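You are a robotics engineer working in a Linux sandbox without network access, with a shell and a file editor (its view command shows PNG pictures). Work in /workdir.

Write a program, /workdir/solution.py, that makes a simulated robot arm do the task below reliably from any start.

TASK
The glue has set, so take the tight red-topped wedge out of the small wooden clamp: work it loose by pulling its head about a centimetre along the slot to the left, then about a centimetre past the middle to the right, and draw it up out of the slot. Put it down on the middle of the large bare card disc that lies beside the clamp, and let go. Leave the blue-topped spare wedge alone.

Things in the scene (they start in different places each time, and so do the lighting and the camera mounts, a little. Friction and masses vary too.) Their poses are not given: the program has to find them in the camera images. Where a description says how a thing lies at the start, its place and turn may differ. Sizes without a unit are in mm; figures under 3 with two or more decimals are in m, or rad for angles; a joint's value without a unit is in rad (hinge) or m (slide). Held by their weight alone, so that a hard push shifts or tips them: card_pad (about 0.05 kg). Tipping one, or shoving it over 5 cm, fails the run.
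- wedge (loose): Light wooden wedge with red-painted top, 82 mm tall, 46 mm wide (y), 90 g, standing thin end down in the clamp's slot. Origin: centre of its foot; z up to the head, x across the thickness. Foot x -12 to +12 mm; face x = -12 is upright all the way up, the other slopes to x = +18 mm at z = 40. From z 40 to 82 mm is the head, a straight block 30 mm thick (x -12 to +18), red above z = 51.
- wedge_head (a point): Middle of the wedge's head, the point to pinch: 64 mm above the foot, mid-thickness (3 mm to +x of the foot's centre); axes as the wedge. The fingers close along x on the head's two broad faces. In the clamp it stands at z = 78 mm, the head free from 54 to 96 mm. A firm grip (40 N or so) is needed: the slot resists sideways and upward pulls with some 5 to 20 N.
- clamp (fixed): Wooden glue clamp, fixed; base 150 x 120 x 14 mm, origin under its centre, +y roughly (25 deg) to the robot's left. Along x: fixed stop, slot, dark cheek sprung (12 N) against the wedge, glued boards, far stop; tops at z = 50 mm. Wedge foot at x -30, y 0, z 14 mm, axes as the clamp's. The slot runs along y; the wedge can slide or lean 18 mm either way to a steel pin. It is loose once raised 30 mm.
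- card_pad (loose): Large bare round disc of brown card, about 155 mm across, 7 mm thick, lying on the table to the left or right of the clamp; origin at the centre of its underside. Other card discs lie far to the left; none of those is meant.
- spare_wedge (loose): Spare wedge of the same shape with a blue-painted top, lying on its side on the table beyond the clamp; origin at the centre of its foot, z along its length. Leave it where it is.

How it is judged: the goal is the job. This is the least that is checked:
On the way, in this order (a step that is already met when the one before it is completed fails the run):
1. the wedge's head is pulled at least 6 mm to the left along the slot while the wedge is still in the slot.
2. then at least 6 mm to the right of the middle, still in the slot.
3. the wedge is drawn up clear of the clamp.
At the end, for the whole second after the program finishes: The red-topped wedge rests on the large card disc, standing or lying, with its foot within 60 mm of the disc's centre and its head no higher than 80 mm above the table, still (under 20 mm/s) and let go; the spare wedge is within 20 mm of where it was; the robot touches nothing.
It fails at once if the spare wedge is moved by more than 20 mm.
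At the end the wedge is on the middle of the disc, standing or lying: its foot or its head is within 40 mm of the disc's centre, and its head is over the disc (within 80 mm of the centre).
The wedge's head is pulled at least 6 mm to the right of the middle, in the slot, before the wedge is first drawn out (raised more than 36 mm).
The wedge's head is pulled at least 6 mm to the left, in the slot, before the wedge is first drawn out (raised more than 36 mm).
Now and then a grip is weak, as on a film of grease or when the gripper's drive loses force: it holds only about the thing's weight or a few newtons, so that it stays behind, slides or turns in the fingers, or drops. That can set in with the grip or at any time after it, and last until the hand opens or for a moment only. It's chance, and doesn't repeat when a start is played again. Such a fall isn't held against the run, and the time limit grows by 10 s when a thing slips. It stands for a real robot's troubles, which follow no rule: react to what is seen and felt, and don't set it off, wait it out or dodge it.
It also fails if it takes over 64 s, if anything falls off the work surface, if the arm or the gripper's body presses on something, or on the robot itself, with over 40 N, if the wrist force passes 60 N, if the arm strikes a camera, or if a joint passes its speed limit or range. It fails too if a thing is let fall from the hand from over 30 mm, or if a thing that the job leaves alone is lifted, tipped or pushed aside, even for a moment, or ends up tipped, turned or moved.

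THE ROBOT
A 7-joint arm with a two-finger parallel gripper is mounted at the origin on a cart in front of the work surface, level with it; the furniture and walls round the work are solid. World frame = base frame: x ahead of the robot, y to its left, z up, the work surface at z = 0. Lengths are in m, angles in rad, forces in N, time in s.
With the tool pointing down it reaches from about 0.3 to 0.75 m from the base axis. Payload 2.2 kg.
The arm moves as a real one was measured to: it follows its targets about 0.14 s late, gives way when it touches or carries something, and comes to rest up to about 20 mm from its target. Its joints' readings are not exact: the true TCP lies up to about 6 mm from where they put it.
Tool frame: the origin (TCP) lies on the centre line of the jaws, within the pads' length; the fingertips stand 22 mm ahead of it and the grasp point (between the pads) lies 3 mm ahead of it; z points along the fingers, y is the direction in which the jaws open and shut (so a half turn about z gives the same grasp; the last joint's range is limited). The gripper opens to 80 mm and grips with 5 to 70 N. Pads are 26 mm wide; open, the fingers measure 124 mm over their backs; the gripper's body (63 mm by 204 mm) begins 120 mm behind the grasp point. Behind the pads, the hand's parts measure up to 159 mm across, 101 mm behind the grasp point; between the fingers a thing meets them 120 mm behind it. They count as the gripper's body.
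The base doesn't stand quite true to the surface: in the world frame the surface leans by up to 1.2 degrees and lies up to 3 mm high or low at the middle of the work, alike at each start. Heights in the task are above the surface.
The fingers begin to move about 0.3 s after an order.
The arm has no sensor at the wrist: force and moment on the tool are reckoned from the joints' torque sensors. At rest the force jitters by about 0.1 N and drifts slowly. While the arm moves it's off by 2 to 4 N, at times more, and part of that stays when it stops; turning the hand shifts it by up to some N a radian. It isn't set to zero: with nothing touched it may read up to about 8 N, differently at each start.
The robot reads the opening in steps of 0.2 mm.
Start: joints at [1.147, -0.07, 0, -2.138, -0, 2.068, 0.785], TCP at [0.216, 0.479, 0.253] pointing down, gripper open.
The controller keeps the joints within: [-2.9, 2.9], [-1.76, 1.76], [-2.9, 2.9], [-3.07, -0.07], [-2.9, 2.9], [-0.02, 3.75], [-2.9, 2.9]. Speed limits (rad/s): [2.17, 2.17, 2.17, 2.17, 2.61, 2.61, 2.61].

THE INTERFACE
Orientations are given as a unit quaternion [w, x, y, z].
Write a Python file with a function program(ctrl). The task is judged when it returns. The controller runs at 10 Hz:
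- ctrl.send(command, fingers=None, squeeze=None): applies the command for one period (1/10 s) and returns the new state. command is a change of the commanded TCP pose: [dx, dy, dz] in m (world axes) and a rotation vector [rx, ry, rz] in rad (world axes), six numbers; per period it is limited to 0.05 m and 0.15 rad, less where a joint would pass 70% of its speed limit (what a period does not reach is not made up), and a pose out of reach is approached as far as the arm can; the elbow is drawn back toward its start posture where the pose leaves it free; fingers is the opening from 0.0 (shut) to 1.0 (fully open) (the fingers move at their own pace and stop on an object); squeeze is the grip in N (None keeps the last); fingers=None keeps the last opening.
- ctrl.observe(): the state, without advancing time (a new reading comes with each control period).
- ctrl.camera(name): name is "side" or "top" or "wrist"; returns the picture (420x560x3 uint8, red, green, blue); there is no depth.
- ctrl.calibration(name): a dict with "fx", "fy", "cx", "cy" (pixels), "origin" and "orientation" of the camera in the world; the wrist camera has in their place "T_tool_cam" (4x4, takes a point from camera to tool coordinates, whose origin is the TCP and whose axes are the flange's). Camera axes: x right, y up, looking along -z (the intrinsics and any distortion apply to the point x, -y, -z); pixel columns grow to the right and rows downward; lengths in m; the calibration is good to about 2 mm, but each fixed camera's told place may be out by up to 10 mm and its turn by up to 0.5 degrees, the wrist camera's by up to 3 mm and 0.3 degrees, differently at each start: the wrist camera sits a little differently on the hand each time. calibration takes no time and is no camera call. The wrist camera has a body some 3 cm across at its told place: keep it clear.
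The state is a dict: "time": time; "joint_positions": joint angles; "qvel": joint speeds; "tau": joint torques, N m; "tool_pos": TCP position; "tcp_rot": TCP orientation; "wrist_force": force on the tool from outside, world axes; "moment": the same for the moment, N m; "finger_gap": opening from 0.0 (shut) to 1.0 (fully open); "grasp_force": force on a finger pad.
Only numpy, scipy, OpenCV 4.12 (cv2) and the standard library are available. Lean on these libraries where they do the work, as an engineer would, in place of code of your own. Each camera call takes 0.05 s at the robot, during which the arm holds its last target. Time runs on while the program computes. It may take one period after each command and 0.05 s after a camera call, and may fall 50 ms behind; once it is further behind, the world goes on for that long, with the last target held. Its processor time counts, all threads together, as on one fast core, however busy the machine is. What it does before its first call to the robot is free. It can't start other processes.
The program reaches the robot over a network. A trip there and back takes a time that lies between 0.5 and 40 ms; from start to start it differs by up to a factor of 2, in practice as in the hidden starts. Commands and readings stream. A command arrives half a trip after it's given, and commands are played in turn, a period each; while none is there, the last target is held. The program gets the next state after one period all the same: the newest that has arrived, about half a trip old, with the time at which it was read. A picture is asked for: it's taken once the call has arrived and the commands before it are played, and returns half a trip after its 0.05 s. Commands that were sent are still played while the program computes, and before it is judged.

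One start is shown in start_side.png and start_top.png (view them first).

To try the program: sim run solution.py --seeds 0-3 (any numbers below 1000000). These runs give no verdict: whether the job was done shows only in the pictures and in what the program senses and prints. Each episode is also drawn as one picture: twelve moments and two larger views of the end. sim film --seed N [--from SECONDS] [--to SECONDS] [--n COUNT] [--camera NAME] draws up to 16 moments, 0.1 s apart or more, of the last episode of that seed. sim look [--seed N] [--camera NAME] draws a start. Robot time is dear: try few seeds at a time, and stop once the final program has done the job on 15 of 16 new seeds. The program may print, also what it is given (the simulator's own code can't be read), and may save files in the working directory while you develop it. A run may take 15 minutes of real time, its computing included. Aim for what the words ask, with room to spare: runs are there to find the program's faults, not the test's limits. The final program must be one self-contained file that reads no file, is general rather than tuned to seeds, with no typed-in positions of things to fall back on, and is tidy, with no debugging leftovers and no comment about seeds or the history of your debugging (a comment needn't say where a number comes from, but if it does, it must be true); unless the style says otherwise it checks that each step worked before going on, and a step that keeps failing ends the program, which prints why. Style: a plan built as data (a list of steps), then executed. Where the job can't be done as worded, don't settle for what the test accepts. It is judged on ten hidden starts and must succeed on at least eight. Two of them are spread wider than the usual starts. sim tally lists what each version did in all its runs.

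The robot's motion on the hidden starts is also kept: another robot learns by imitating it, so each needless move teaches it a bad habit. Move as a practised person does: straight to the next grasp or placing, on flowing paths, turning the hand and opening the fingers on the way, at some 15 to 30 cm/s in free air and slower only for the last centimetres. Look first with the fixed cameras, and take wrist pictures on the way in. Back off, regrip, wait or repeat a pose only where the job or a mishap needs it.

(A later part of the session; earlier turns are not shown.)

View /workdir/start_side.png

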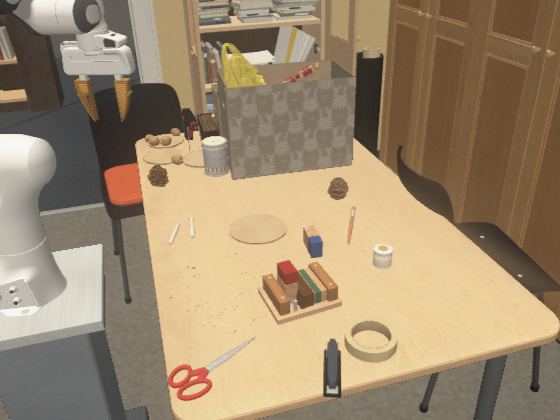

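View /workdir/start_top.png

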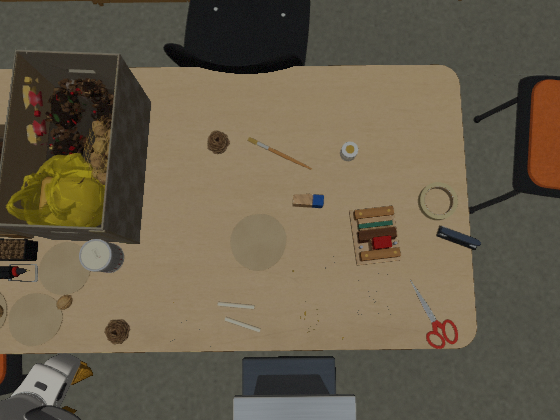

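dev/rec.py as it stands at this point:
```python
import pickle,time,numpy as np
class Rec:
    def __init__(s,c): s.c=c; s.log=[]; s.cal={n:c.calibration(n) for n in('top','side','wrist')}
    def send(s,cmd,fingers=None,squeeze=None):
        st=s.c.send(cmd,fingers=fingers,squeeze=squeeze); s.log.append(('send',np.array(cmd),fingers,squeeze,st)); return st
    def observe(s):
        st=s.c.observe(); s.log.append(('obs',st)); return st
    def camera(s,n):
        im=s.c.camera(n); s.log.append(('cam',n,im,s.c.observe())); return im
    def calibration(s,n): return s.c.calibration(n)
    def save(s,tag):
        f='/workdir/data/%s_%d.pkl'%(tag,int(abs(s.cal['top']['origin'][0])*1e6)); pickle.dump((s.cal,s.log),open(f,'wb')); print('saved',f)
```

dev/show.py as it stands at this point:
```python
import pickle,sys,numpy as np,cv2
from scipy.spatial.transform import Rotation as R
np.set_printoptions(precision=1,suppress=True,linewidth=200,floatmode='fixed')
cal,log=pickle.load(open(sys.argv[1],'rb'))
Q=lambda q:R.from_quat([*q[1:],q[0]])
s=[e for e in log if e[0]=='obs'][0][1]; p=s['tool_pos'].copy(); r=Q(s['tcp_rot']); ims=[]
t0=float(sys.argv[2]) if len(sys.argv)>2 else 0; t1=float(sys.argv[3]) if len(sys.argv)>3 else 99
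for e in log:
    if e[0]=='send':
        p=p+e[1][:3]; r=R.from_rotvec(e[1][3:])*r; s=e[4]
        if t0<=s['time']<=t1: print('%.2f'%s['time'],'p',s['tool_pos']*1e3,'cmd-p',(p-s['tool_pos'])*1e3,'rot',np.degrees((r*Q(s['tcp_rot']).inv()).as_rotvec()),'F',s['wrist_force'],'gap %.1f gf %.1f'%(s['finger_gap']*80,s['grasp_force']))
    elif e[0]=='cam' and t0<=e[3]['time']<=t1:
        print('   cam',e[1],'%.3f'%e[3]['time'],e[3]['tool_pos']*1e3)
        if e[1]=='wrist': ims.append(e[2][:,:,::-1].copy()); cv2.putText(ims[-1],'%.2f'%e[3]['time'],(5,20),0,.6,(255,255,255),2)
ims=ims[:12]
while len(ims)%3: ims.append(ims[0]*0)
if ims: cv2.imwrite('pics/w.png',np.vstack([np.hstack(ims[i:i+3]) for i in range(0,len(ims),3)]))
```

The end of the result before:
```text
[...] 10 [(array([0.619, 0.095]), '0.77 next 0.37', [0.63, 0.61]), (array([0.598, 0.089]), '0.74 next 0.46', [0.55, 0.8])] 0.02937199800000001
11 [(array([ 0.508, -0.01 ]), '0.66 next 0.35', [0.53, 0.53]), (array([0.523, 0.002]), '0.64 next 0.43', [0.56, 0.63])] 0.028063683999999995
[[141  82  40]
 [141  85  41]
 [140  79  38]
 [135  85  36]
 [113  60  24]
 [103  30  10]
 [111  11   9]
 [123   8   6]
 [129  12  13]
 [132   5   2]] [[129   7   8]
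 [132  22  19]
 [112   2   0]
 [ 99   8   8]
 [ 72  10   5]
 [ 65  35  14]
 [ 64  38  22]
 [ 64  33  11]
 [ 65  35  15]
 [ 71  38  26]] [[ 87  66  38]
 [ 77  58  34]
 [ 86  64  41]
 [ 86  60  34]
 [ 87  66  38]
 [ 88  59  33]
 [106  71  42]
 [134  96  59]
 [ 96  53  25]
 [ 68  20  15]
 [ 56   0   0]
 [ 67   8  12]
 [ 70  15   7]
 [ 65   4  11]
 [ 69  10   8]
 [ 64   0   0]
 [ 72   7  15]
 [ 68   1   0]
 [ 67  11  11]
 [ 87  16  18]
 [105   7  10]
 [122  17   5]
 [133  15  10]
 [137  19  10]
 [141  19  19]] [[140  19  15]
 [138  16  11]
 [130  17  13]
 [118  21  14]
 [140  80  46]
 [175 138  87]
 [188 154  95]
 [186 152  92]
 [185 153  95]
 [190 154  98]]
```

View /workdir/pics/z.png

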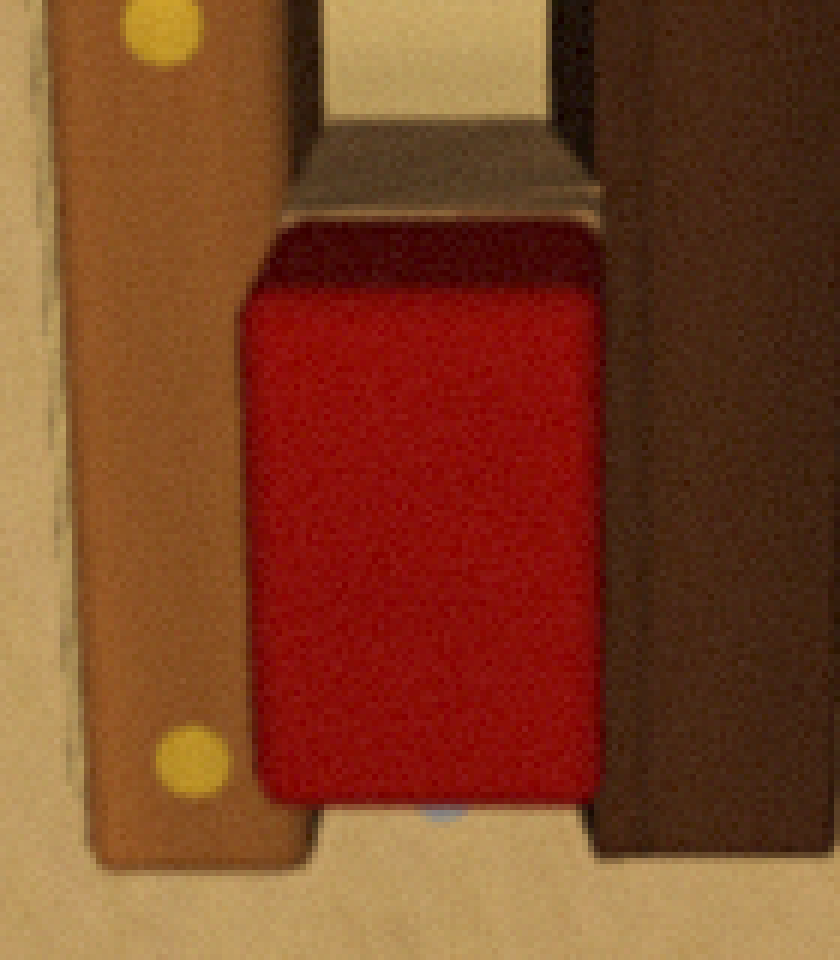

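```bash
cd /workdir; cat > dev/p3.py <<'E'
import pickle,glob,cv2,numpy as np,time,itertools
from scipy.spatial.transform import Rotation as R
from scipy.optimize import least_squares
np.set_printoptions(precision=1,suppress=True)
cal,log=pickle.load(open(glob.glob('/workdir/data/e1_*')[0],'rb'))
c=cal['wrist'];Q=lambda q:R.from_quat([*q[1:],q[0]])
def red(im):
    f=cv2.GaussianBlur(im.astype('f4'),(0,0),.8);r,g,b=cv2.split(f)
    return ((r-g>15)&(np.abs(g-b)<.22*(r-np.minimum(g,b)))&(r>1.5*g)).astype('u1')
for RR in (.002,.003):
  C=np.array(list(itertools.product((-.015+RR,.015-RR),(-.023+RR,.023-RR),(-.013+RR,.018-RR))))
  for e in log:
    if e[0]!='cam':continue
    t=time.process_time()
    s=e[3];m=cv2.morphologyEx(red(e[2]),cv2.MORPH_OPEN,np.ones((3,3)))
    cs,_=cv2.findContours(m,cv2.RETR_EXTERNAL,cv2.CHAIN_APPROX_NONE)
    if not cs: continue
    P=max(cs,key=cv2.contourArea)[::3,0].astype(float)
    Rt=Q(s['tcp_rot']).as_matrix();T=c['T_tool_cam'];Rc=Rt@T[:3,:3];o=s['tool_pos']+Rt@T[:3,3]
    def f(x):
        p=(x[:3]+R.from_euler('ZX',[x[3],x[4] if len(x)>4 else 0]).apply(C)-o)@Rc
        uv=np.stack([c['cx']+c['fx']*p[:,0]/-p[:,2],c['cy']+c['fy']*p[:,1]/p[:,2]],-1)
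        h=cv2.convexHull(uv.astype('f4'),returnPoints=False)[:,0];a=uv[h];d=np.roll(a,-1,0)-a
        w=P[:,None]-a;u=np.clip((w*d).sum(2)/(d*d).sum(1),0,1);ds=np.linalg.norm(w-u[...,None]*d,axis=2);k=ds.argmin(1)
        ins=((w[...,0]*d[:,1]-w[...,1]*d[:,0])<0).all(1)
        return np.where(ins,-1,1)*ds.min(1)-RR*c['fx']/-p[h,2][k]+.45
    r=least_squares(f,[.499,.039,.078,-.345],loss='soft_l1',x_scale=[1e-3]*3+[.02])
    t=time.process_time()-t
    r5=least_squares(f,[*r.x,0],loss='soft_l1',x_scale=[1e-3]*3+[.02]*2)
    print('%.2f'%s['time'],r.x[:3]*1e3,'%.1f rms %.2f t %.3f'%(np.degrees(r.x[3]),np.std(r.fun),t),r5.x[:3]*1e3,np.degrees(r5.x[3:]))
E
python3 dev/p3.py
```

```text
2.33 [500.   18.1  63.2] -19.0 rms 7.96 t 0.015 [500.   18.7  64.9] [-19.  -3.]
2.79 [495.5  31.5  76.9] -19.8 rms 0.52 t 0.013 [495.7  31.9  78.7] [-19.8  -2.5]
3.06 [494.   35.2  78.5] -20.0 rms 0.54 t 0.013 [494.3  35.8  80.9] [-19.8  -3. ]
3.52 [493.9  34.   77.8] -19.8 rms 0.45 t 0.014 [494.1  34.6  80.1] [-19.7  -3.1]
4.19 [494.   34.2  77.8] -19.8 rms 0.44 t 0.014 [494.2  34.6  79.5] [-19.8  -2.3]
4.66 [494.4  34.1  72.6] -19.8 rms 0.50 t 0.014 [494.7  34.9  75.4] [-19.7  -3.7]
5.92 [494.   34.   78.8] -19.9 rms 0.45 t 0.014 [494.2  34.4  80. ] [-19.8  -2.5]
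11.99 [494.3  33.3  77.5] -18.7 rms 0.67 t 0.013 [494.2  33.   76.6] [-18.7   2.1]
2.33 [500.   19.8  67.5] -18.9 rms 7.97 t 0.016 [500.   20.5  69.4] [-18.9  -3.5]
2.79 [495.7  32.   79.2] -19.9 rms 0.49 t 0.011 [495.8  32.3  80.3] [-19.8  -1.9]
3.06 [494.2  35.7  80.6] -19.9 rms 0.49 t 0.013 [494.4  36.1  82.7] [-19.9  -2.9]
3.52 [494.   34.5  79.7] -19.7 rms 0.39 t 0.013 [494.3  35.   81.8] [-19.7  -2.9]
4.19 [494.1  34.7  79.9] -19.9 rms 0.39 t 0.014 [494.3  35.   81.1] [-19.8  -1.9]
4.66 [494.6  34.6  74.8] -19.8 rms 0.43 t 0.013 [494.9  35.2  76.9] [-19.7  -3.4]
5.92 [494.2  34.6  80.7] -19.9 rms 0.40 t 0.021 [494.4  34.8  81.6] [-19.8  -1.9]
11.99 [494.6  33.9  79.8] -18.6 rms 0.70 t 0.014 [494.3  33.4  78.2] [-18.7   3.6]
```

```bash
cd /workdir; cat > dev/core.py <<'E'
import itertools
from dataclasses import dataclass

import cv2
import numpy as np
from scipy.optimize import least_squares
from scipy.spatial.transform import Rotation

cv2.setNumThreads(1)
X, Y, UP = np.eye(3)
HEAD = np.array([0.003, 0.0, 0.064])
BEVEL = 0.0025
PAINT = np.array(list(itertools.product(
    (-0.012 + BEVEL, 0.018 - BEVEL), (-0.023 + BEVEL, 0.023 - BEVEL), (0.051 + BEVEL, 0.082 - BEVEL))))
PERIOD, LAG, EXPOSURE = 0.1, 0.165, 0.05

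@dataclass(frozen=True)
class Pose:
    p: np.ndarray
    r: Rotation
    @staticmethod
    def of(position, wxyz):
        return Pose(np.array(position), Rotation.from_quat(wxyz, scalar_first=True))
    def __mul__(self, other):
        return Pose(self.at(other.p), self.r * other.r)
    def at(self, points):
        return self.p + self.r.apply(points)
    def inv(self):
        return Pose(-self.r.inv().apply(self.p), self.r.inv())
    def moved(self, twist):
        return Pose(self.p + twist[:3], Rotation.from_rotvec(twist[3:]) * self.r)
    def to(self, other):
        return np.r_[other.p - self.p, (other.r * self.r.inv()).as_rotvec()]

class View:
    def __init__(self, image, lens, pose):
        self.image, self.pose = image, pose
        self.focal = np.array([lens["fx"], -lens["fy"]])
        self.centre = np.array([lens["cx"], lens["cy"]])
        self.axes = pose.r.as_matrix()
    def project(self, points):
        local = (points - self.pose.p) @ self.axes
        return self.centre + self.focal * local[..., :2] / -local[..., 2:]
    def lift(self, pixels, height):
        flat = (pixels - self.centre) / self.focal
        rays = np.concatenate([flat, -np.ones_like(flat[..., :1])], -1) @ self.axes.T
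        return self.pose.p + rays * (height - self.pose.p[2]) / rays[..., 2:]

def red_outlines(view):
    r, g, b = cv2.split(cv2.GaussianBlur(view.image.astype(np.float32), (0, 0), 0.8))
    mask = (r - g > 15) & (np.abs(g - b) < 0.22 * (r - np.minimum(g, b))) & (r > 1.4 * g)
    mask = cv2.morphologyEx(mask.astype(np.uint8), cv2.MORPH_OPEN, np.ones((3, 3)))
    return cv2.findContours(mask, cv2.RETR_EXTERNAL, cv2.CHAIN_APPROX_NONE)[0]

def fit(view, outline, guess, axes):
    pts = outline[::max(1, len(outline) // 80), 0].astype(float)
    axes = np.reshape(axes, (-1, 3))
    pivot, corners = guess.at(HEAD), guess.r.apply(PAINT - HEAD)
    def misfit(x):
        world = pivot + x[:3] + Rotation.from_rotvec(x[3:] @ axes).apply(corners)
        uv = view.project(world)
        hull = cv2.convexHull(uv.astype(np.float32), returnPoints=False)[:, 0]
        edges = np.roll(uv[hull], -1, 0) - uv[hull]
        w = pts[:, None] - uv[hull]
        along = np.clip((w * edges).sum(2) / (edges ** 2).sum(1), 0, 1)
        dist = np.linalg.norm(w - along[..., None] * edges, axis=2)
        inside = (w[..., 0] * edges[:, 1] < w[..., 1] * edges[:, 0]).all(1)
        bevel = BEVEL * view.focal[0] / np.linalg.norm(world[hull] - view.pose.p, axis=1)
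        return np.where(inside, -1, 1) * dist.min(1) - bevel[dist.argmin(1)] + 0.45
    res = least_squares(misfit, np.zeros(3 + len(axes)), loss="soft_l1", x_scale=[0.005] * 3 + [0.1] * len(axes), max_nfev=25, ftol=1e-3)
    r = Rotation.from_rotvec(res.x[3:] @ axes) * guess.r
    return Pose(pivot + res.x[:3] - r.apply(HEAD), r), np.abs(res.fun).mean()

@dataclass
class Stroke:
    twist: np.ndarray
    ticks: int
    ramp: float
    done: int = 0
    def share(self):
        u = self.done / self.ticks
        def rise(v):
            v = np.clip(v, 0, self.ramp)
            return (v - self.ramp / np.pi * np.sin(np.pi * v / self.ramp)) / 2
        r = self.ramp
        return (rise(u) + np.clip(u - r, 0, 1 - 2 * r) + r / 2 - rise(1 - u)) / (1 - r)

class Arm:
    def __init__(self, ctrl):
        self.ctrl = ctrl
        self.state = ctrl.observe()
        self.sent = self.rest = self.pose
        self.strokes = []
        self.trim = np.zeros(6)
        self.gain = 0.3 * np.eye(6)
        self.trail = [(self.state["time"], self.rest)]
        self.fingers, self.squeeze = 1.0, 50.0
    @property
    def pose(self):
        return Pose.of(self.state["tool_pos"], self.state["tcp_rot"])
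    def planned(self, finished=True):
        pose = self.rest
        for s in self.strokes:
            pose = pose.moved(s.twist * (1.0 if finished else s.share()))
        return pose
    def head_for(self, goal, speed=0.27, ramp=0.5):
        twist = self.planned().to(goal)
        cruise = max(np.linalg.norm(twist[:3]) / speed, np.linalg.norm(twist[3:]) / 0.9)
        ramp = min(ramp, max(cruise, 0.2))
        ticks = int(np.ceil((max(cruise, ramp) + ramp) / PERIOD))
        self.strokes.append(Stroke(twist, ticks, min(0.5, ramp / PERIOD / ticks)))
    def left(self):
        return max((s.ticks - s.done for s in self.strokes), default=0)
    def due(self):
        t = self.state["time"] - LAG
        for (t0, a), (t1, b) in zip(self.trail[-2::-1], self.trail[::-1]):
            if t0 <= t:
                return a.moved(a.to(b) * min(1.0, (t - t0) / (t1 - t0)))
        return self.trail[0][1]
    def tick(self):
        for s in self.strokes:
            s.done = min(s.done + 1, s.ticks)
        if self.left() == 0:
            self.rest, self.strokes = self.planned(), []
        ref = self.planned(finished=False)
        speed = np.linalg.norm(ref.p - self.trail[-1][1].p) / PERIOD
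        self.trim += self.gain @ self.pose.to(self.due()) / (1 + (speed / 0.12) ** 2)
        self.trim = np.clip(self.trim, *np.outer((-1, 1), [0.04] * 3 + [0.15] * 3))
        target = ref.moved(self.trim)
        self.state = self.ctrl.send(self.sent.to(target), fingers=self.fingers, squeeze=self.squeeze)
        self.sent = target
        self.trail = self.trail[-5:] + [(self.state["time"], ref)]
    def run(self, left=0):
        while self.left() > left:
            self.tick()
    def look(self, name):
        before, t0 = self.pose, self.state["time"]
        image, lens = self.ctrl.camera(name), self.ctrl.calibration(name)
        self.state = self.ctrl.observe()
        t1 = self.state["time"]
        self.trail.append((t1, self.trail[-1][1]))
        if name != "wrist":
            return View(image, lens, Pose.of(lens["origin"], lens["orientation"]))
        self.shot = before.moved(before.to(self.pose) * max(0.0, 1 - EXPOSURE / (t1 - t0)))
        mount = lens["T_tool_cam"]
        return View(image, lens, self.shot * Pose(mount[:3, 3], Rotation.from_matrix(mount[:3, :3])))
E
cat > dev/e2.py <<'E'
import sys; sys.path.insert(0,'/workdir/dev')
from rec import Rec
from core import *
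np.set_printoptions(precision=1,suppress=True)
def program(c0):
    c=Rec(c0); a=Arm(c)
    r=Rotation.from_euler('z',-19.8,degrees=True); W=Pose(np.array([.499,.039,.078])-r.apply(HEAD),r)
    G=Rotation.from_matrix(np.array([[0,1,0],[1,0,0],[0,0,-1.]]).T)
    grasp=lambda W,h=0:Pose(W.at(HEAD)+UP*(.003+h),W.r*G)
    def see(W,lean=False):
        v=a.look('wrist'); o=max(red_outlines(v),key=cv2.contourArea)
        W,e=fit(v,o,W,[W.r.apply(X)] if lean else [UP]); h=a.shot.inv()*W
        print('%.2f head'%a.state['time'],W.at(HEAD)*1e3,W.r.as_euler('ZYX',degrees=True),'%.2f'%e,'inhand',h.at(HEAD)*1e3,(h.r*G).as_rotvec(degrees=True)); return W
    a.head_for(grasp(W,.085)); a.run(2)
    a.head_for(grasp(W),speed=.1,ramp=.4); a.run(9); W=see(W)
    a.head_for(grasp(W),speed=.05); a.run(5); W=see(W); a.fingers=.7
    a.head_for(grasp(W),speed=.05); a.run(0); a.fingers=0
    for i in range(3):a.tick()
    a.gain=np.zeros((6,6))
    for i in range(5):a.tick()
    W=see(W,True); y=W.r.apply(Y); h0=a.planned(); t0=a.trim.copy()
    a.gain[:3,:3]=.4*np.outer(y,y)
    for d in(.01,-.01,0):
        a.head_for(Pose(h0.p+y*d,h0.r),speed=.04); a.run()
        for i in range(8):a.tick()
        W=see(W,True)
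    a.gain[:3,:3]=.3*np.outer(UP,UP); a.trim=t0
    a.head_for(Pose(h0.p+UP*.06,h0.r),speed=.06); a.run(6); W=see(W,True); a.run()
    for i in range(4):a.tick()
    W=see(W,True); a.gain=.3*np.eye(6)
    a.head_for(Pose(np.array([.53,-.235,h0.p[2]+.06]),h0.r)); a.run(3)
    a.head_for(Pose(np.array([.53,-.235,h0.p[2]+.01]),h0.r),speed=.15); a.run(1)
    a.gain[2,2]=0
    a.head_for(Pose(np.array([.53,-.235,h0.p[2]-.017]),h0.r),speed=.025); a.run()
    a.tick();a.tick();a.fingers=.8
    for i in range(7):a.tick()
    a.head_for(Pose(np.array([.53,-.235,h0.p[2]+.08]),h0.r),speed=.15); a.run()
    W=see(Pose(np.array([.53,-.235,.007]),W.r))
    c.save('e2')
E
sim run dev/e2.py --seeds 0; python3 dev/show.py data/e2_* 1.8
```

View /workdir/pics/w.png

```text
seed 0: ran (18.2 s)
  peaks (forces smoothed over 0.04 s; joint_speed as a share of its limit): {'wrist_N': 10.35, 'joint_speed': 0.24}
  printed:
    2.76 head [493.8  34.7  78.9] [-19.8   0.    0. ] 0.39 inhand [-4.7 -3.3 79.5] [0.2 0.4 0.1]
    3.23 head [494.3  35.2  81. ] [-19.4   0.    0. ] 0.40 inhand [-4.3 -6.6 44. ] [-0.   0.6 -0.2]
    4.59 head [494.1  33.6  78.6] [-19.4   0.    4.8] 0.79 inhand [-2.   0.   3.5] [-0.2  4.6 -0.2]
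    5.96 head [498.1  45.6  81.1] [-19.4   0.    6.4] 0.86 inhand [-2.  -0.   3.3] [0.1 5.4 0. ]
    7.83 head [489.6  19.6  79.2] [-19.4   0.    7.2] 0.92 inhand [-1.8  0.   3.5] [-0.2  5.9 -0.2]
    9.19 head [495.   36.7  81. ] [-19.4   0.    7. ] 0.88 inhand [-2.1 -0.1  3.7] [ 0.2  5.5 -0. ]
    10.16 head [495.8  36.8  96.2] [-19.4   0.    6.8] 0.84 inhand [-2.2 -0.   4.1] [-0.4  5.3 -0.1]
    11.22 head [496.6  39.2 142.8] [-19.4   0.    8.7] 0.83 inhand [-2.2 -0.   4.2] [-0.   6.5  0.1]
    16.89 head [ 530.1 -236.    68.5] [-19.4   0.    8.7] 0.47 inhand [-1.6 -1.  90.1] [0.5 8.5 0. ]
    saved /workdir/data/e2_422713.pkl
seed 0 drawn, picture: /workdir/pics/film_14_0.png
1 run
1.89 p [421.2 149.8 193.2] cmd-p [ 25.5 -34.8  -9.7] rot [-0.9 -0.7  1.2] F [ 1.7  3.8 -3.5] gap 80.0 gf 0.0
1.99 p [432.3 127.4 188.5] cmd-p [ 28.8 -34.3  -9.6] rot [-1.1 -0.5  1.1] F [ 1.0  3.3 -4.4] gap 80.0 gf 0.0
2.09 p [444.2 104.6 183.5] cmd-p [ 31.0 -32.6  -9.1] rot [-1.0 -0.2  0.9] F [-0.1  3.4 -4.8] gap 80.0 gf 0.0
2.19 p [457.3  81.8 179.1] cmd-p [ 29.8 -26.8  -8.4] rot [-0.6  0.0  0.7] F [ 0.8  2.2 -3.2] gap 80.0 gf 0.0
2.29 p [469.8  61.8 175.2] cmd-p [ 25.9 -17.2  -7.1] rot [-0.3  0.2  0.5] F [-0.0  3.3 -3.8] gap 80.0 gf 0.0
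2.39 p [480.4  47.4 171.6] cmd-p [21.1 -6.2 -5.9] rot [-0.0  0.2  0.4] F [ 0.2  2.2 -4.8] gap 80.0 gf 0.0
2.49 p [488.6  39.0 168.3] cmd-p [16.3  2.6 -6.5] rot [0.2 0.2 0.4] F [ 0.9  1.1 -5.3] gap 80.0 gf 0.0
2.59 p [494.4  36.6 164.7] cmd-p [12.4  5.9 -9.8] rot [0.4 0.1 0.4] F [ 1.4  2.4 -3.5] gap 80.0 gf 0.0
2.69 p [498.1  38.3 159.5] cmd-p [  9.6   4.7 -13.6] rot [ 0.6 -0.0  0.3] F [ 0.5  1.9 -3.4] gap 80.0 gf 0.0
   cam wrist 2.758 [499.5  40.0 154.9]
2.86 p [500.3  41.3 147.8] cmd-p [  6.8   1.1 -11.1] rot [ 0.8 -0.2  0.2] F [ 0.0  2.3 -3.5] gap 80.0 gf 0.0
2.96 p [501.4  41.5 141.6] cmd-p [  3.3  -1.2 -14.0] rot [ 0.9 -0.3  0.2] F [ 1.4  3.1 -2.6] gap 80.0 gf 0.0
3.06 p [502.6  40.2 134.8] cmd-p [ -0.6  -2.2 -15.9] rot [ 1.0 -0.4  0.1] F [ 3.3  3.4 -4.0] gap 80.0 gf 0.0
3.16 p [502.3  37.8 126.5] cmd-p [ -1.6  -0.6 -17.0] rot [ 1.1 -0.4  0.1] F [ 1.3  1.8 -4.1] gap 80.0 gf 0.0
   cam wrist 3.225 [501.4  36.3 120.4]
3.33 p [499.7  34.4 112.6] cmd-p [ -0.3   2.6 -12.5] rot [ 1.1 -0.5  0.2] F [ 0.6  2.4 -3.5] gap 80.0 gf 0.0
3.42 p [498.8  34.3 106.0] cmd-p [ -0.4   3.0 -14.5] rot [ 1.1 -0.5  0.3] F [ 0.2  1.9 -3.6] gap 80.0 gf 0.0
3.52 p [497.8  35.1  98.9] cmd-p [ -0.4   2.5 -12.8] rot [ 1.0 -0.5  0.4] F [ 0.4  3.6 -3.4] gap 80.0 gf 0.0
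3.62 p [496.6  35.6  92.0] cmd-p [-0.3  2.0 -8.8] rot [ 1.0 -0.5  0.3] F [ 0.6  1.5 -4.8] gap 75.4 gf 0.0
3.73 p [495.4  35.6  86.5] cmd-p [ 0.1  1.8 -4.2] rot [ 1.0 -0.6  0.2] F [ 0.5  2.4 -4.7] gap 66.0 gf 0.0
3.83 p [494.7  35.4  83.5] cmd-p [ 0.4  1.9 -1.2] rot [ 1.1 -0.7  0.1] F [ 0.8  2.0 -4.1] gap 57.8 gf 0.0
3.92 p [494.5  35.2  82.7] cmd-p [ 0.5  2.0 -0.1] rot [ 1.1 -0.7  0.2] F [ 0.4  2.3 -3.7] gap 56.3 gf 0.0
4.03 p [494.8  35.1  82.6] cmd-p [0.1 2.1 0.4] rot [ 1.1 -0.7  0.2] F [ 0.3  2.8 -3.3] gap 56.1 gf 0.0
4.12 p [495.1  35.0  82.5] cmd-p [-0.1  2.2  0.4] rot [ 1.0 -0.7  0.2] F [ 0.4  2.7 -3.2] gap 51.3 gf 0.0
4.22 p [495.1  35.1  82.4] cmd-p [-0.2  2.1  0.5] rot [ 0.9 -0.7  0.3] F [ 0.8  2.9 -3.3] gap 41.9 gf 0.0
4.33 p [495.2  35.3  82.3] cmd-p [-0.2  1.9  0.6] rot [ 0.9 -0.7  0.3] F [ 0.5  2.8 -4.0] gap 32.2 gf 0.0
4.42 p [494.8  35.5  82.1] cmd-p [0.2 1.7 0.8] rot [ 0.8 -0.7  0.3] F [-2.0  3.2  0.1] gap 27.9 gf 49.9
4.53 p [494.8  35.5  82.1] cmd-p [0.2 1.7 0.8] rot [ 0.8 -0.7  0.3] F [-2.1  2.0  0.9] gap 27.9 gf 49.9
   cam wrist 4.592 [494.8  35.5  82.1]
4.69 p [494.8  35.5  82.1] cmd-p [0.3 2.1 0.9] rot [ 0.7 -0.7  0.3] F [-2.3  1.9  0.7] gap 27.9 gf 49.9
4.79 p [494.8  35.5  82.2] cmd-p [1.1 4.4 1.1] rot [ 0.6 -0.7  0.4] F [-2.4  0.9  0.9] gap 27.9 gf 49.9
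4.89 p [494.8  35.5  82.2] cmd-p [2.3 7.9 1.4] rot [ 0.6 -0.7  0.4] F [-2.3 -0.4  0.9] gap 27.9 gf 49.9
4.99 p [494.8  35.6  82.2] cmd-p [ 3.3 10.7  1.6] rot [ 0.5 -0.7  0.4] F [-2.5 -2.1  1.3] gap 27.9 gf 49.9
5.09 p [494.9  35.7  82.2] cmd-p [ 3.9 12.6  1.8] rot [ 0.5 -0.7  0.4] F [-3.2 -3.1  1.9] gap 27.9 gf 50.0
5.19 p [495.0  35.9  82.2] cmd-p [ 4.8 15.1  2.0] rot [ 0.5 -0.7  0.4] F [-2.9 -4.1  0.7] gap 27.9 gf 50.0
5.29 p [495.4  37.1  82.3] cmd-p [ 5.7 17.2  2.2] rot [ 0.4 -0.6  0.3] F [-0.6 -3.6 -3.2] gap 27.9 gf 50.0
5.39 p [496.1  39.6  82.6] cmd-p [ 6.0 17.8  2.2] rot [ 0.3 -0.5  0.1] F [ 0.5 -3.1 -4.0] gap 27.9 gf 50.0
5.49 p [497.1  42.5  83.3] cmd-p [ 5.7 16.9  1.7] rot [ 0.3 -0.3  0.1] F [ 1.5 -4.2 -4.8] gap 27.9 gf 50.0
5.59 p [498.0  45.2  84.0] cmd-p [ 5.1 15.1  1.1] rot [ 0.2 -0.2  0.1] F [ 0.5 -3.8 -5.0] gap 27.9 gf 50.0
5.69 p [498.6  46.9  84.4] cmd-p [ 4.4 13.1  0.6] rot [ 0.2 -0.2  0.1] F [ 0.8 -4.3 -4.9] gap 27.9 gf 50.0
5.79 p [498.8  47.5  84.5] cmd-p [ 3.9 11.6  0.4] rot [ 0.1 -0.2  0.1] F [ 1.2 -4.0 -4.0] gap 27.9 gf 50.0
5.89 p [498.8  47.4  84.5] cmd-p [ 3.4 10.5  0.3] rot [ 0.1 -0.2  0.1] F [ 0.3 -3.1 -3.0] gap 27.9 gf 50.0
   cam wrist 5.958 [498.8  47.4  84.5]
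6.06 p [498.8  47.4  84.5] cmd-p [3.0 9.3 0.2] rot [ 0.1 -0.2  0.2] F [-0.4 -2.7 -1.4] gap 27.9 gf 50.0
6.16 p [498.8  47.4  84.4] cmd-p [2.3 7.4 0.1] rot [ 0.0 -0.2  0.2] F [-0.6 -1.9 -0.6] gap 27.9 gf 50.0
6.26 p [498.8  47.3  84.4] cmd-p [ 1.2  4.5 -0.2] rot [ 0.0 -0.2  0.2] F [-0.6 -1.0 -0.4] gap 27.9 gf 50.0
6.36 p [498.8  47.2  84.4] cmd-p [-0.2  0.4 -0.5] rot [-0.0 -0.2  0.2] F [-0.3  0.7 -0.2] gap 27.9 gf 50.0
6.46 p [498.8  47.0  84.4] cmd-p [-2.0 -4.6 -0.9] rot [-0.0 -0.2  0.3] F [-0.5  2.6 -0.2] gap 27.9 gf 50.0
6.56 p [498.9  46.8  84.3] cmd-p [ -4.1 -10.3  -1.4] rot [-0.1 -0.2  0.3] F [-0.8  4.6 -0.6] gap 27.9 gf 50.0
6.66 p [498.7  46.2  84.2] cmd-p [ -6.3 -16.1  -1.9] rot [-0.1 -0.2  0.4] F [-0.2  7.8 -0.3] gap 27.9 gf 50.3
6.76 p [498.1  44.2  83.6] cmd-p [ -8.1 -20.8  -1.9] rot [-0.1 -0.3  0.3] F [-0.7  9.1 -1.1] gap 27.9 gf 50.3
6.86 p [496.9  39.7  82.5] cmd-p [ -9.1 -22.6  -1.4] rot [-0.1 -0.4  0.3] F [-3.8 11.4  3.7] gap 27.8 gf 50.3
6.96 p [495.2  35.1  82.6] cmd-p [ -9.0 -22.9  -1.9] rot [-0.1 -0.4  0.3] F [-1.8 10.1  2.1] gap 27.8 gf 50.3
7.06 p [493.3  29.8  82.7] cmd-p [ -8.4 -21.1  -2.2] rot [-0.1 -0.5  0.3] F [-1.7 10.0  1.5] gap 27.8 gf 50.3
7.16 p [491.7  25.1  82.7] cmd-p [ -7.4 -18.0  -2.4] rot [-0.2 -0.5  0.3] F [-1.0 10.2  2.7] gap 27.8 gf 50.3
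7.26 p [490.6  22.0  82.7] cmd-p [ -6.2 -14.8  -2.4] rot [-0.2 -0.5  0.3] F [-0.1 10.3  0.8] gap 27.8 gf 50.3
7.36 p [490.2  21.1  82.7] cmd-p [ -5.3 -12.4  -2.3] rot [-0.2 -0.4  0.3] F [0.2 9.1 0.6] gap 27.8 gf 50.3
7.46 p [490.2  21.1  82.7] cmd-p [ -4.7 -10.7  -2.2] rot [-0.2 -0.4  0.3] F [-0.1  7.5  1.3] gap 27.8 gf 50.3
7.56 p [490.2  21.1  82.7] cmd-p [-4.1 -9.0 -2.0] rot [-0.3 -0.4  0.3] F [0.2 6.8 1.4] gap 27.8 gf 50.3
7.66 p [490.2  21.2  82.7] cmd-p [-3.5 -7.3 -1.8] rot [-0.3 -0.4  0.3] F [0.3 6.4 1.3] gap 27.8 gf 50.3
7.76 p [490.2  21.2  82.7] cmd-p [-2.9 -5.6 -1.7] rot [-0.3 -0.4  0.3] F [0.3 5.6 1.2] gap 27.9 gf 50.3
   cam wrist 7.825 [490.2  21.2  82.7]
7.92 p [490.2  21.3  82.7] cmd-p [-2.1 -3.4 -1.5] rot [-0.3 -0.4  0.4] F [0.3 4.5 1.4] gap 27.9 gf 50.3
8.03 p [490.2  21.4  82.7] cmd-p [-0.7  0.5 -1.1] rot [-0.3 -0.4  0.3] F [0.4 2.9 0.9] gap 27.9 gf 50.3
8.12 p [490.2  21.6  82.7] cmd-p [ 1.2  5.5 -0.7] rot [-0.3 -0.4  0.3] F [ 0.7  1.3 -0.3] gap 27.9 gf 50.0
8.22 p [490.3  22.0  82.7] cmd-p [ 2.7  9.5 -0.3] rot [-0.4 -0.4  0.3] F [ 0.8 -1.3 -1.6] gap 27.9 gf 50.0
8.32 p [490.3  22.4  82.8] cmd-p [ 3.9 12.7  0.0] rot [-0.4 -0.4  0.2] F [ 0.7 -3.0 -2.4] gap 27.9 gf 50.0
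8.43 p [490.6  23.4  82.8] cmd-p [ 5.1 15.9  0.3] rot [-0.3 -0.3  0.2] F [ 0.7 -3.4 -3.2] gap 27.9 gf 50.0
8.53 p [491.3  25.8  83.2] cmd-p [ 6.0 18.0  0.4] rot [-0.3 -0.2  0.2] F [ 1.5 -3.9 -4.3] gap 27.9 gf 50.0
8.62 p [492.4  29.2  83.8] cmd-p [ 6.2 18.4  0.1] rot [-0.2 -0.1  0.2] F [ 0.9 -4.5 -4.8] gap 27.9 gf 50.0
8.72 p [493.7  32.9  84.4] cmd-p [ 5.7 17.0 -0.3] rot [-0.3  0.0  0.2] F [ 1.0 -3.6 -3.6] gap 27.9 gf 50.0
8.82 p [494.9  36.2  84.7] cmd-p [ 4.9 14.6 -0.5] rot [-0.3  0.1  0.2] F [ 0.8 -2.9 -3.9] gap 27.9 gf 50.0
8.93 p [495.6  38.1  84.8] cmd-p [ 4.0 12.2 -0.6] rot [-0.3  0.1  0.2] F [ 0.7 -3.1 -2.8] gap 27.9 gf 50.0
9.03 p [495.7  38.6  84.8] cmd-p [ 3.4 10.6 -0.7] rot [-0.3  0.1  0.2] F [ 0.0 -3.5 -2.8] gap 27.9 gf 50.0
9.12 p [495.7  38.6  84.8] cmd-p [ 2.9  9.2 -0.8] rot [-0.3  0.1  0.2] F [-0.1 -3.4 -2.5] gap 27.9 gf 50.0
   cam wrist 9.192 [495.7  38.6  84.8]
9.29 p [495.8  38.4  84.8] cmd-p [-0.8 -1.2 -1.8] rot [-0.3  0.1  0.2] F [-0.1 -0.7 -2.5] gap 27.9 gf 50.0
9.39 p [495.8  38.3  84.8] cmd-p [-0.8 -1.1 -0.7] rot [-0.3  0.1  0.3] F [-0.8  1.9 -1.8] gap 27.9 gf 50.0
9.49 p [495.8  38.3  84.8] cmd-p [-0.8 -1.1  2.1] rot [-0.3  0.1  0.3] F [-0.7  1.6 -1.9] gap 27.9 gf 50.0
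9.59 p [495.8  38.3  84.8] cmd-p [-0.8 -1.1  6.8] rot [-0.3  0.1  0.3] F [-0.7  1.6 -1.8] gap 27.9 gf 50.0
9.69 p [495.8  38.3  84.8] cmd-p [-0.8 -1.1 13.0] rot [-0.3  0.1  0.3] F [-0.1  1.7 -3.6] gap 27.9 gf 50.3
9.79 p [495.8  38.2  85.0] cmd-p [-0.9 -1.0 20.0] rot [-0.3  0.1  0.3] F [ 0.7  1.4 -7.7] gap 27.9 gf 50.3
9.89 p [496.0  38.2  86.4] cmd-p [-1.0 -1.0 27.2] rot [-0.4 -0.1  0.3] F [ 0.2  0.8 -7.6] gap 27.9 gf 50.3
9.99 p [496.2  38.4  90.8] cmd-p [-1.3 -1.1 32.3] rot [-0.4 -0.3  0.3] F [-0.3  0.8 -8.5] gap 27.9 gf 50.3
10.09 p [496.5  38.7  98.7] cmd-p [-1.5 -1.5 34.3] rot [-0.5 -0.4  0.3] F [ 0.8  3.4 -7.7] gap 27.9 gf 50.3
   cam wrist 10.158 [496.6  39.0 105.4]
10.26 p [497.2  39.5 115.5] cmd-p [-2.3 -2.3 26.4] rot [-0.7 -0.3  0.2] F [ 0.5  1.5 -5.3] gap 27.8 gf 50.3
10.36 p [497.8  40.3 125.5] cmd-p [-2.8 -3.1 24.0] rot [-0.8 -0.2  0.1] F [ 0.5  1.5 -3.9] gap 27.8 gf 50.3
10.46 p [497.9  40.9 134.6] cmd-p [-2.9 -3.7 19.5] rot [-0.9 -0.1  0.1] F [ 1.2  3.6 -5.8] gap 27.8 gf 50.3
10.56 p [497.8  41.2 141.6] cmd-p [-2.8 -4.0 14.5] rot [-1.0  0.0  0.1] F [ 0.3  3.0 -4.4] gap 27.8 gf 50.3
10.66 p [497.5  41.2 145.8] cmd-p [-2.6 -4.0 10.1] rot [-1.0  0.1  0.1] F [ 1.8  1.7 -4.2] gap 27.8 gf 50.3
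10.76 p [497.4  41.2 147.1] cmd-p [-2.4 -4.0  7.4] rot [-1.0  0.1  0.1] F [ 0.8  2.3 -4.0] gap 27.8 gf 50.3
10.86 p [497.3  41.1 147.1] cmd-p [-2.4 -3.9  6.2] rot [-1.0  0.1  0.1] F [ 0.9  2.6 -4.1] gap 27.8 gf 50.3
10.96 p [497.3  41.1 147.1] cmd-p [-2.3 -3.9  5.3] rot [-1.0  0.1  0.1] F [ 1.0  2.6 -4.3] gap 27.8 gf 50.3
11.06 p [497.3  41.1 147.1] cmd-p [-2.3 -3.9  4.4] rot [-1.0  0.1  0.1] F [ 1.1  2.3 -4.3] gap 27.8 gf 50.3
11.16 p [497.3  41.1 147.1] cmd-p [-2.3 -3.9  3.5] rot [-1.0  0.1  0.1] F [ 0.7  2.5 -4.3] gap 27.8 gf 50.3
   cam wrist 11.225 [497.3  41.1 147.1]
11.32 p [497.3  40.9 147.1] cmd-p [-3.2 -6.3  2.6] rot [-1.6  0.3  0.0] F [ 0.5  2.5 -4.9] gap 27.8 gf 50.3
11.43 p [497.2  39.3 147.0] cmd-p [ -3.1 -11.2   1.9] rot [-1.7  0.4 -0.3] F [ 1.0  3.1 -5.1] gap 27.8 gf 50.3
11.53 p [496.8  35.4 146.7] cmd-p [ -1.6 -20.3   1.7] rot [-1.6  0.4 -0.5] F [ 0.6  4.4 -4.6] gap 27.8 gf 50.3
11.62 p [496.9  27.5 146.6] cmd-p [  0.7 -32.0   1.7] rot [-1.3  0.4 -0.2] F [-0.0  4.7 -4.2] gap 27.8 gf 50.3
11.72 p [497.4  13.4 146.5] cmd-p [  3.3 -41.8   1.6] rot [-1.0  0.5  0.3] F [ 1.9  4.4 -4.5] gap 27.8 gf 50.3
11.82 p [497.6  -7.8 146.1] cmd-p [  6.4 -45.4   1.9] rot [-1.0  0.5  0.6] F [ 1.0  4.0 -5.0] gap 27.8 gf 50.3
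11.93 p [498.6 -33.4 146.0] cmd-p [  8.8 -44.5   1.9] rot [-0.9  0.6  0.7] F [ 1.1  3.7 -4.3] gap 27.8 gf 50.3
12.03 p [501.0 -60.3 146.2] cmd-p [  9.9 -42.2   1.5] rot [-0.9  0.8  0.8] F [ 0.4  1.7 -5.5] gap 27.8 gf 50.3
12.12 p [503.9 -86.4 146.5] cmd-p [ 10.6 -40.7   1.1] rot [-0.7  0.9  0.9] F [ 1.3  2.6 -5.3] gap 27.8 gf 50.3
12.22 p [ 507.1 -111.4  146.6] cmd-p [ 11.0 -40.1   0.9] rot [-0.5  0.9  0.8] F [ 0.7  3.7 -4.5] gap 27.8 gf 50.3
12.32 p [ 510.3 -135.8  146.5] cmd-p [ 11.3 -40.0   0.9] rot [-0.2  0.9  0.7] F [-0.2  4.7 -4.4] gap 27.8 gf 50.3
12.43 p [ 513.6 -160.4  146.3] cmd-p [ 11.6 -39.1   0.8] rot [0.1 0.8 0.6] F [ 1.5  3.2 -5.8] gap 27.8 gf 50.3
12.53 p [ 516.5 -184.9  146.2] cmd-p [ 11.7 -33.8   0.8] rot [0.5 0.7 0.5] F [ 0.3  3.1 -5.2] gap 27.8 gf 50.3
12.62 p [ 519.2 -207.4  145.8] cmd-p [ 11.6 -23.1  -0.0] rot [1.0 0.5 0.4] F [-0.0  2.4 -5.8] gap 27.8 gf 50.3
12.72 p [ 522.0 -224.4  144.5] cmd-p [ 11.0 -10.6  -4.9] rot [1.3 0.4 0.4] F [ 0.8  2.4 -4.3] gap 27.8 gf 50.3
12.82 p [ 524.6 -234.4  140.7] cmd-p [  9.4  -0.8 -12.7] rot [1.4 0.3 0.4] F [ 1.9  1.9 -3.7] gap 27.8 gf 50.3
12.93 p [ 525.2 -237.4  133.0] cmd-p [  9.5   2.6 -18.5] rot [ 1.3 -0.2  0.4] F [ 1.2  0.9 -3.7] gap 27.8 gf 50.3
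13.03 p [ 525.5 -235.9  121.7] cmd-p [  9.8   1.6 -18.7] rot [ 1.1 -0.7  0.4] F [ 0.3  1.6 -3.9] gap 27.8 gf 50.3
13.12 p [ 527.1 -233.8  109.3] cmd-p [  9.3  -0.4 -12.2] rot [ 1.0 -1.2  0.3] F [ 0.2  2.4 -3.9] gap 27.8 gf 50.3
13.22 p [ 528.8 -232.4   98.5] cmd-p [ 8.5 -2.0 -2.5] rot [ 1.0 -1.5  0.2] F [ 0.8  1.7 -5.1] gap 27.8 gf 50.3
13.32 p [ 529.9 -232.5   91.9] cmd-p [ 7.7 -2.8  3.6] rot [ 0.9 -1.8  0.1] F [-0.9  1.5 -4.7] gap 27.8 gf 50.3
13.43 p [ 530.9 -233.6   90.0] cmd-p [ 6.8 -2.4  4.4] rot [ 0.9 -1.8  0.1] F [-1.2  3.4 -4.5] gap 27.8 gf 50.3
13.53 p [ 531.9 -235.3   90.3] cmd-p [ 5.5 -1.1  2.1] rot [ 0.8 -1.7  0.1] F [-1.2  3.8 -3.9] gap 27.8 gf 50.3
13.62 p [ 532.8 -236.9   90.5] cmd-p [ 4.1  0.5 -0.5] rot [ 0.8 -1.5  0.2] F [ 0.1  2.1 -4.9] gap 27.8 gf 50.3
13.72 p [ 533.5 -237.7   90.4] cmd-p [ 2.6  1.9 -2.9] rot [ 0.8 -1.3  0.2] F [ 0.3  2.3 -5.0] gap 27.8 gf 50.3
13.82 p [ 533.8 -237.6   89.2] cmd-p [ 1.3  2.6 -4.1] rot [ 0.7 -1.1  0.2] F [ 0.7  2.5 -4.6] gap 27.8 gf 50.3
13.93 p [ 533.4 -236.8   86.8] cmd-p [ 0.6  2.5 -4.1] rot [ 0.7 -1.0  0.2] F [ 0.0  2.4 -3.8] gap 27.8 gf 50.3
14.03 p [ 532.6 -235.6   83.9] cmd-p [ 0.4  1.8 -3.7] rot [ 0.6 -1.0  0.1] F [ 0.4  3.1 -4.4] gap 27.8 gf 50.3
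14.12 p [ 531.7 -234.5   81.0] cmd-p [ 0.5  1.0 -3.3] rot [ 0.4 -0.9  0.1] F [ 0.4  3.2 -4.2] gap 27.8 gf 50.3
14.22 p [ 531.0 -233.8   78.4] cmd-p [ 0.8  0.1 -3.1] rot [ 0.3 -0.9  0.0] F [ 0.1  3.1 -3.7] gap 27.8 gf 50.3
14.32 p [ 531.2 -233.7   77.5] cmd-p [ 0.2 -0.4 -4.6] rot [ 0.2 -0.8 -0.0] F [-0.5  2.8 -0.8] gap 27.8 gf 50.4
14.43 p [ 531.4 -233.8   77.5] cmd-p [-0.3 -0.6 -6.5] rot [ 0.1 -0.6 -0.0] F [-0.5  2.7  0.1] gap 27.8 gf 50.4
14.53 p [ 531.6 -233.9   77.5] cmd-p [-0.9 -0.9 -7.8] rot [ 0.0 -0.4 -0.0] F [-0.8  2.7  1.4] gap 27.8 gf 50.4
14.62 p [ 531.6 -234.0   77.5] cmd-p [-1.4 -1.1 -8.3] rot [-0.1 -0.3 -0.0] F [-0.9  2.5  1.6] gap 27.8 gf 50.4
14.72 p [ 531.6 -234.0   77.5] cmd-p [-1.9 -1.4 -8.3] rot [-0.3 -0.2 -0.0] F [-1.2  2.8  2.9] gap 27.8 gf 50.4
14.82 p [ 531.6 -234.0   77.4] cmd-p [-2.3 -1.7 -8.3] rot [-0.4 -0.0 -0.0] F [-1.1  2.9  3.9] gap 27.8 gf 50.4
14.93 p [ 531.6 -234.0   77.4] cmd-p [-2.8 -2.0 -8.3] rot [-0.6  0.1 -0.0] F [-1.0  2.7  4.3] gap 27.8 gf 50.0
15.03 p [ 531.6 -234.0   77.4] cmd-p [-3.3 -2.3 -8.3] rot [-0.7  0.3 -0.0] F [-1.2  2.7  4.7] gap 27.8 gf 50.0
15.12 p [ 531.6 -234.0   77.4] cmd-p [-3.7 -2.6 -8.2] rot [-0.8  0.4 -0.1] F [-1.6  3.2  5.6] gap 27.8 gf 50.0
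15.22 p [ 531.6 -234.0   77.4] cmd-p [-4.2 -2.9 -8.2] rot [-0.9  0.5 -0.2] F [-0.9  2.8  5.7] gap 27.8 gf 50.0
15.32 p [ 531.3 -233.8   76.9] cmd-p [-4.4 -3.3 -7.7] rot [-0.9  0.5 -0.5] F [ 0.7  1.9 -2.5] gap 32.5 gf 0.0
15.43 p [ 529.1 -233.7   73.8] cmd-p [-2.6 -3.8 -4.7] rot [-1.0  0.2 -0.6] F [ 1.0  2.0 -3.6] gap 41.7 gf 0.0
15.53 p [ 527.4 -234.0   71.0] cmd-p [-0.6 -4.0 -1.9] rot [-1.1 -0.1 -0.7] F [ 0.1  1.6 -4.1] gap 51.7 gf 0.0
15.62 p [ 527.0 -234.4   69.6] cmd-p [ 0.6 -3.8 -0.5] rot [-1.1 -0.3 -0.7] F [ 1.7  2.2 -3.8] gap 61.0 gf 0.0
15.72 p [ 527.3 -234.7   69.4] cmd-p [ 1.2 -3.7  0.2] rot [-1.1 -0.4 -0.7] F [ 2.2  2.6 -3.8] gap 63.7 gf 0.0
15.82 p [ 528.0 -234.8   69.6] cmd-p [ 1.3 -3.7  2.9] rot [-1.0 -0.4 -0.6] F [ 1.1  2.7 -4.4] gap 64.0 gf 0.0
15.93 p [ 528.5 -234.8   69.7] cmd-p [ 1.2 -3.8  9.7] rot [-1.0 -0.4 -0.6] F [ 0.7  3.5 -4.4] gap 64.0 gf 0.0
16.02 p [ 529.2 -234.9   70.4] cmd-p [ 0.8 -3.6 20.0] rot [-1.0 -0.3 -0.6] F [ 0.7  2.9 -4.5] gap 64.0 gf 0.0
16.12 p [ 531.8 -236.0   74.5] cmd-p [-1.8 -2.6 29.3] rot [-0.8  0.0 -0.6] F [-0.2  3.3 -5.4] gap 64.0 gf 0.0
16.23 p [ 534.1 -236.8   83.5] cmd-p [-4.3 -1.6 34.2] rot [-0.6  0.3 -0.6] F [ 0.9  2.7 -4.4] gap 64.0 gf 0.0
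16.32 p [ 535.3 -237.0   96.9] cmd-p [-6.0 -1.2 34.6] rot [-0.6  0.5 -0.6] F [-1.0  2.4 -4.2] gap 64.0 gf 0.0
16.43 p [ 535.6 -236.9  112.6] cmd-p [-7.0 -1.1 32.3] rot [-0.7  0.6 -0.6] F [ 0.9  2.7 -5.5] gap 64.0 gf 0.0
16.52 p [ 535.1 -236.5  128.3] cmd-p [-7.5 -1.2 27.5] rot [-0.7  0.7 -0.7] F [ 1.1  2.0 -4.5] gap 64.0 gf 0.0
16.62 p [ 534.1 -236.0  142.2] cmd-p [-7.6 -1.4 20.6] rot [-0.7  0.9 -0.7] F [-0.4  3.0 -4.3] gap 64.0 gf 0.0
16.73 p [ 532.6 -235.4  152.4] cmd-p [-7.3 -1.7 13.3] rot [-0.8  1.0 -0.7] F [ 0.6  2.9 -4.7] gap 64.0 gf 0.0
16.82 p [ 531.1 -234.9  158.2] cmd-p [-6.5 -2.1  7.9] rot [-0.8  1.1 -0.7] F [ 1.6  2.4 -4.5] gap 64.0 gf 0.0
   cam wrist 16.892 [ 530.1 -234.6  159.8]
```

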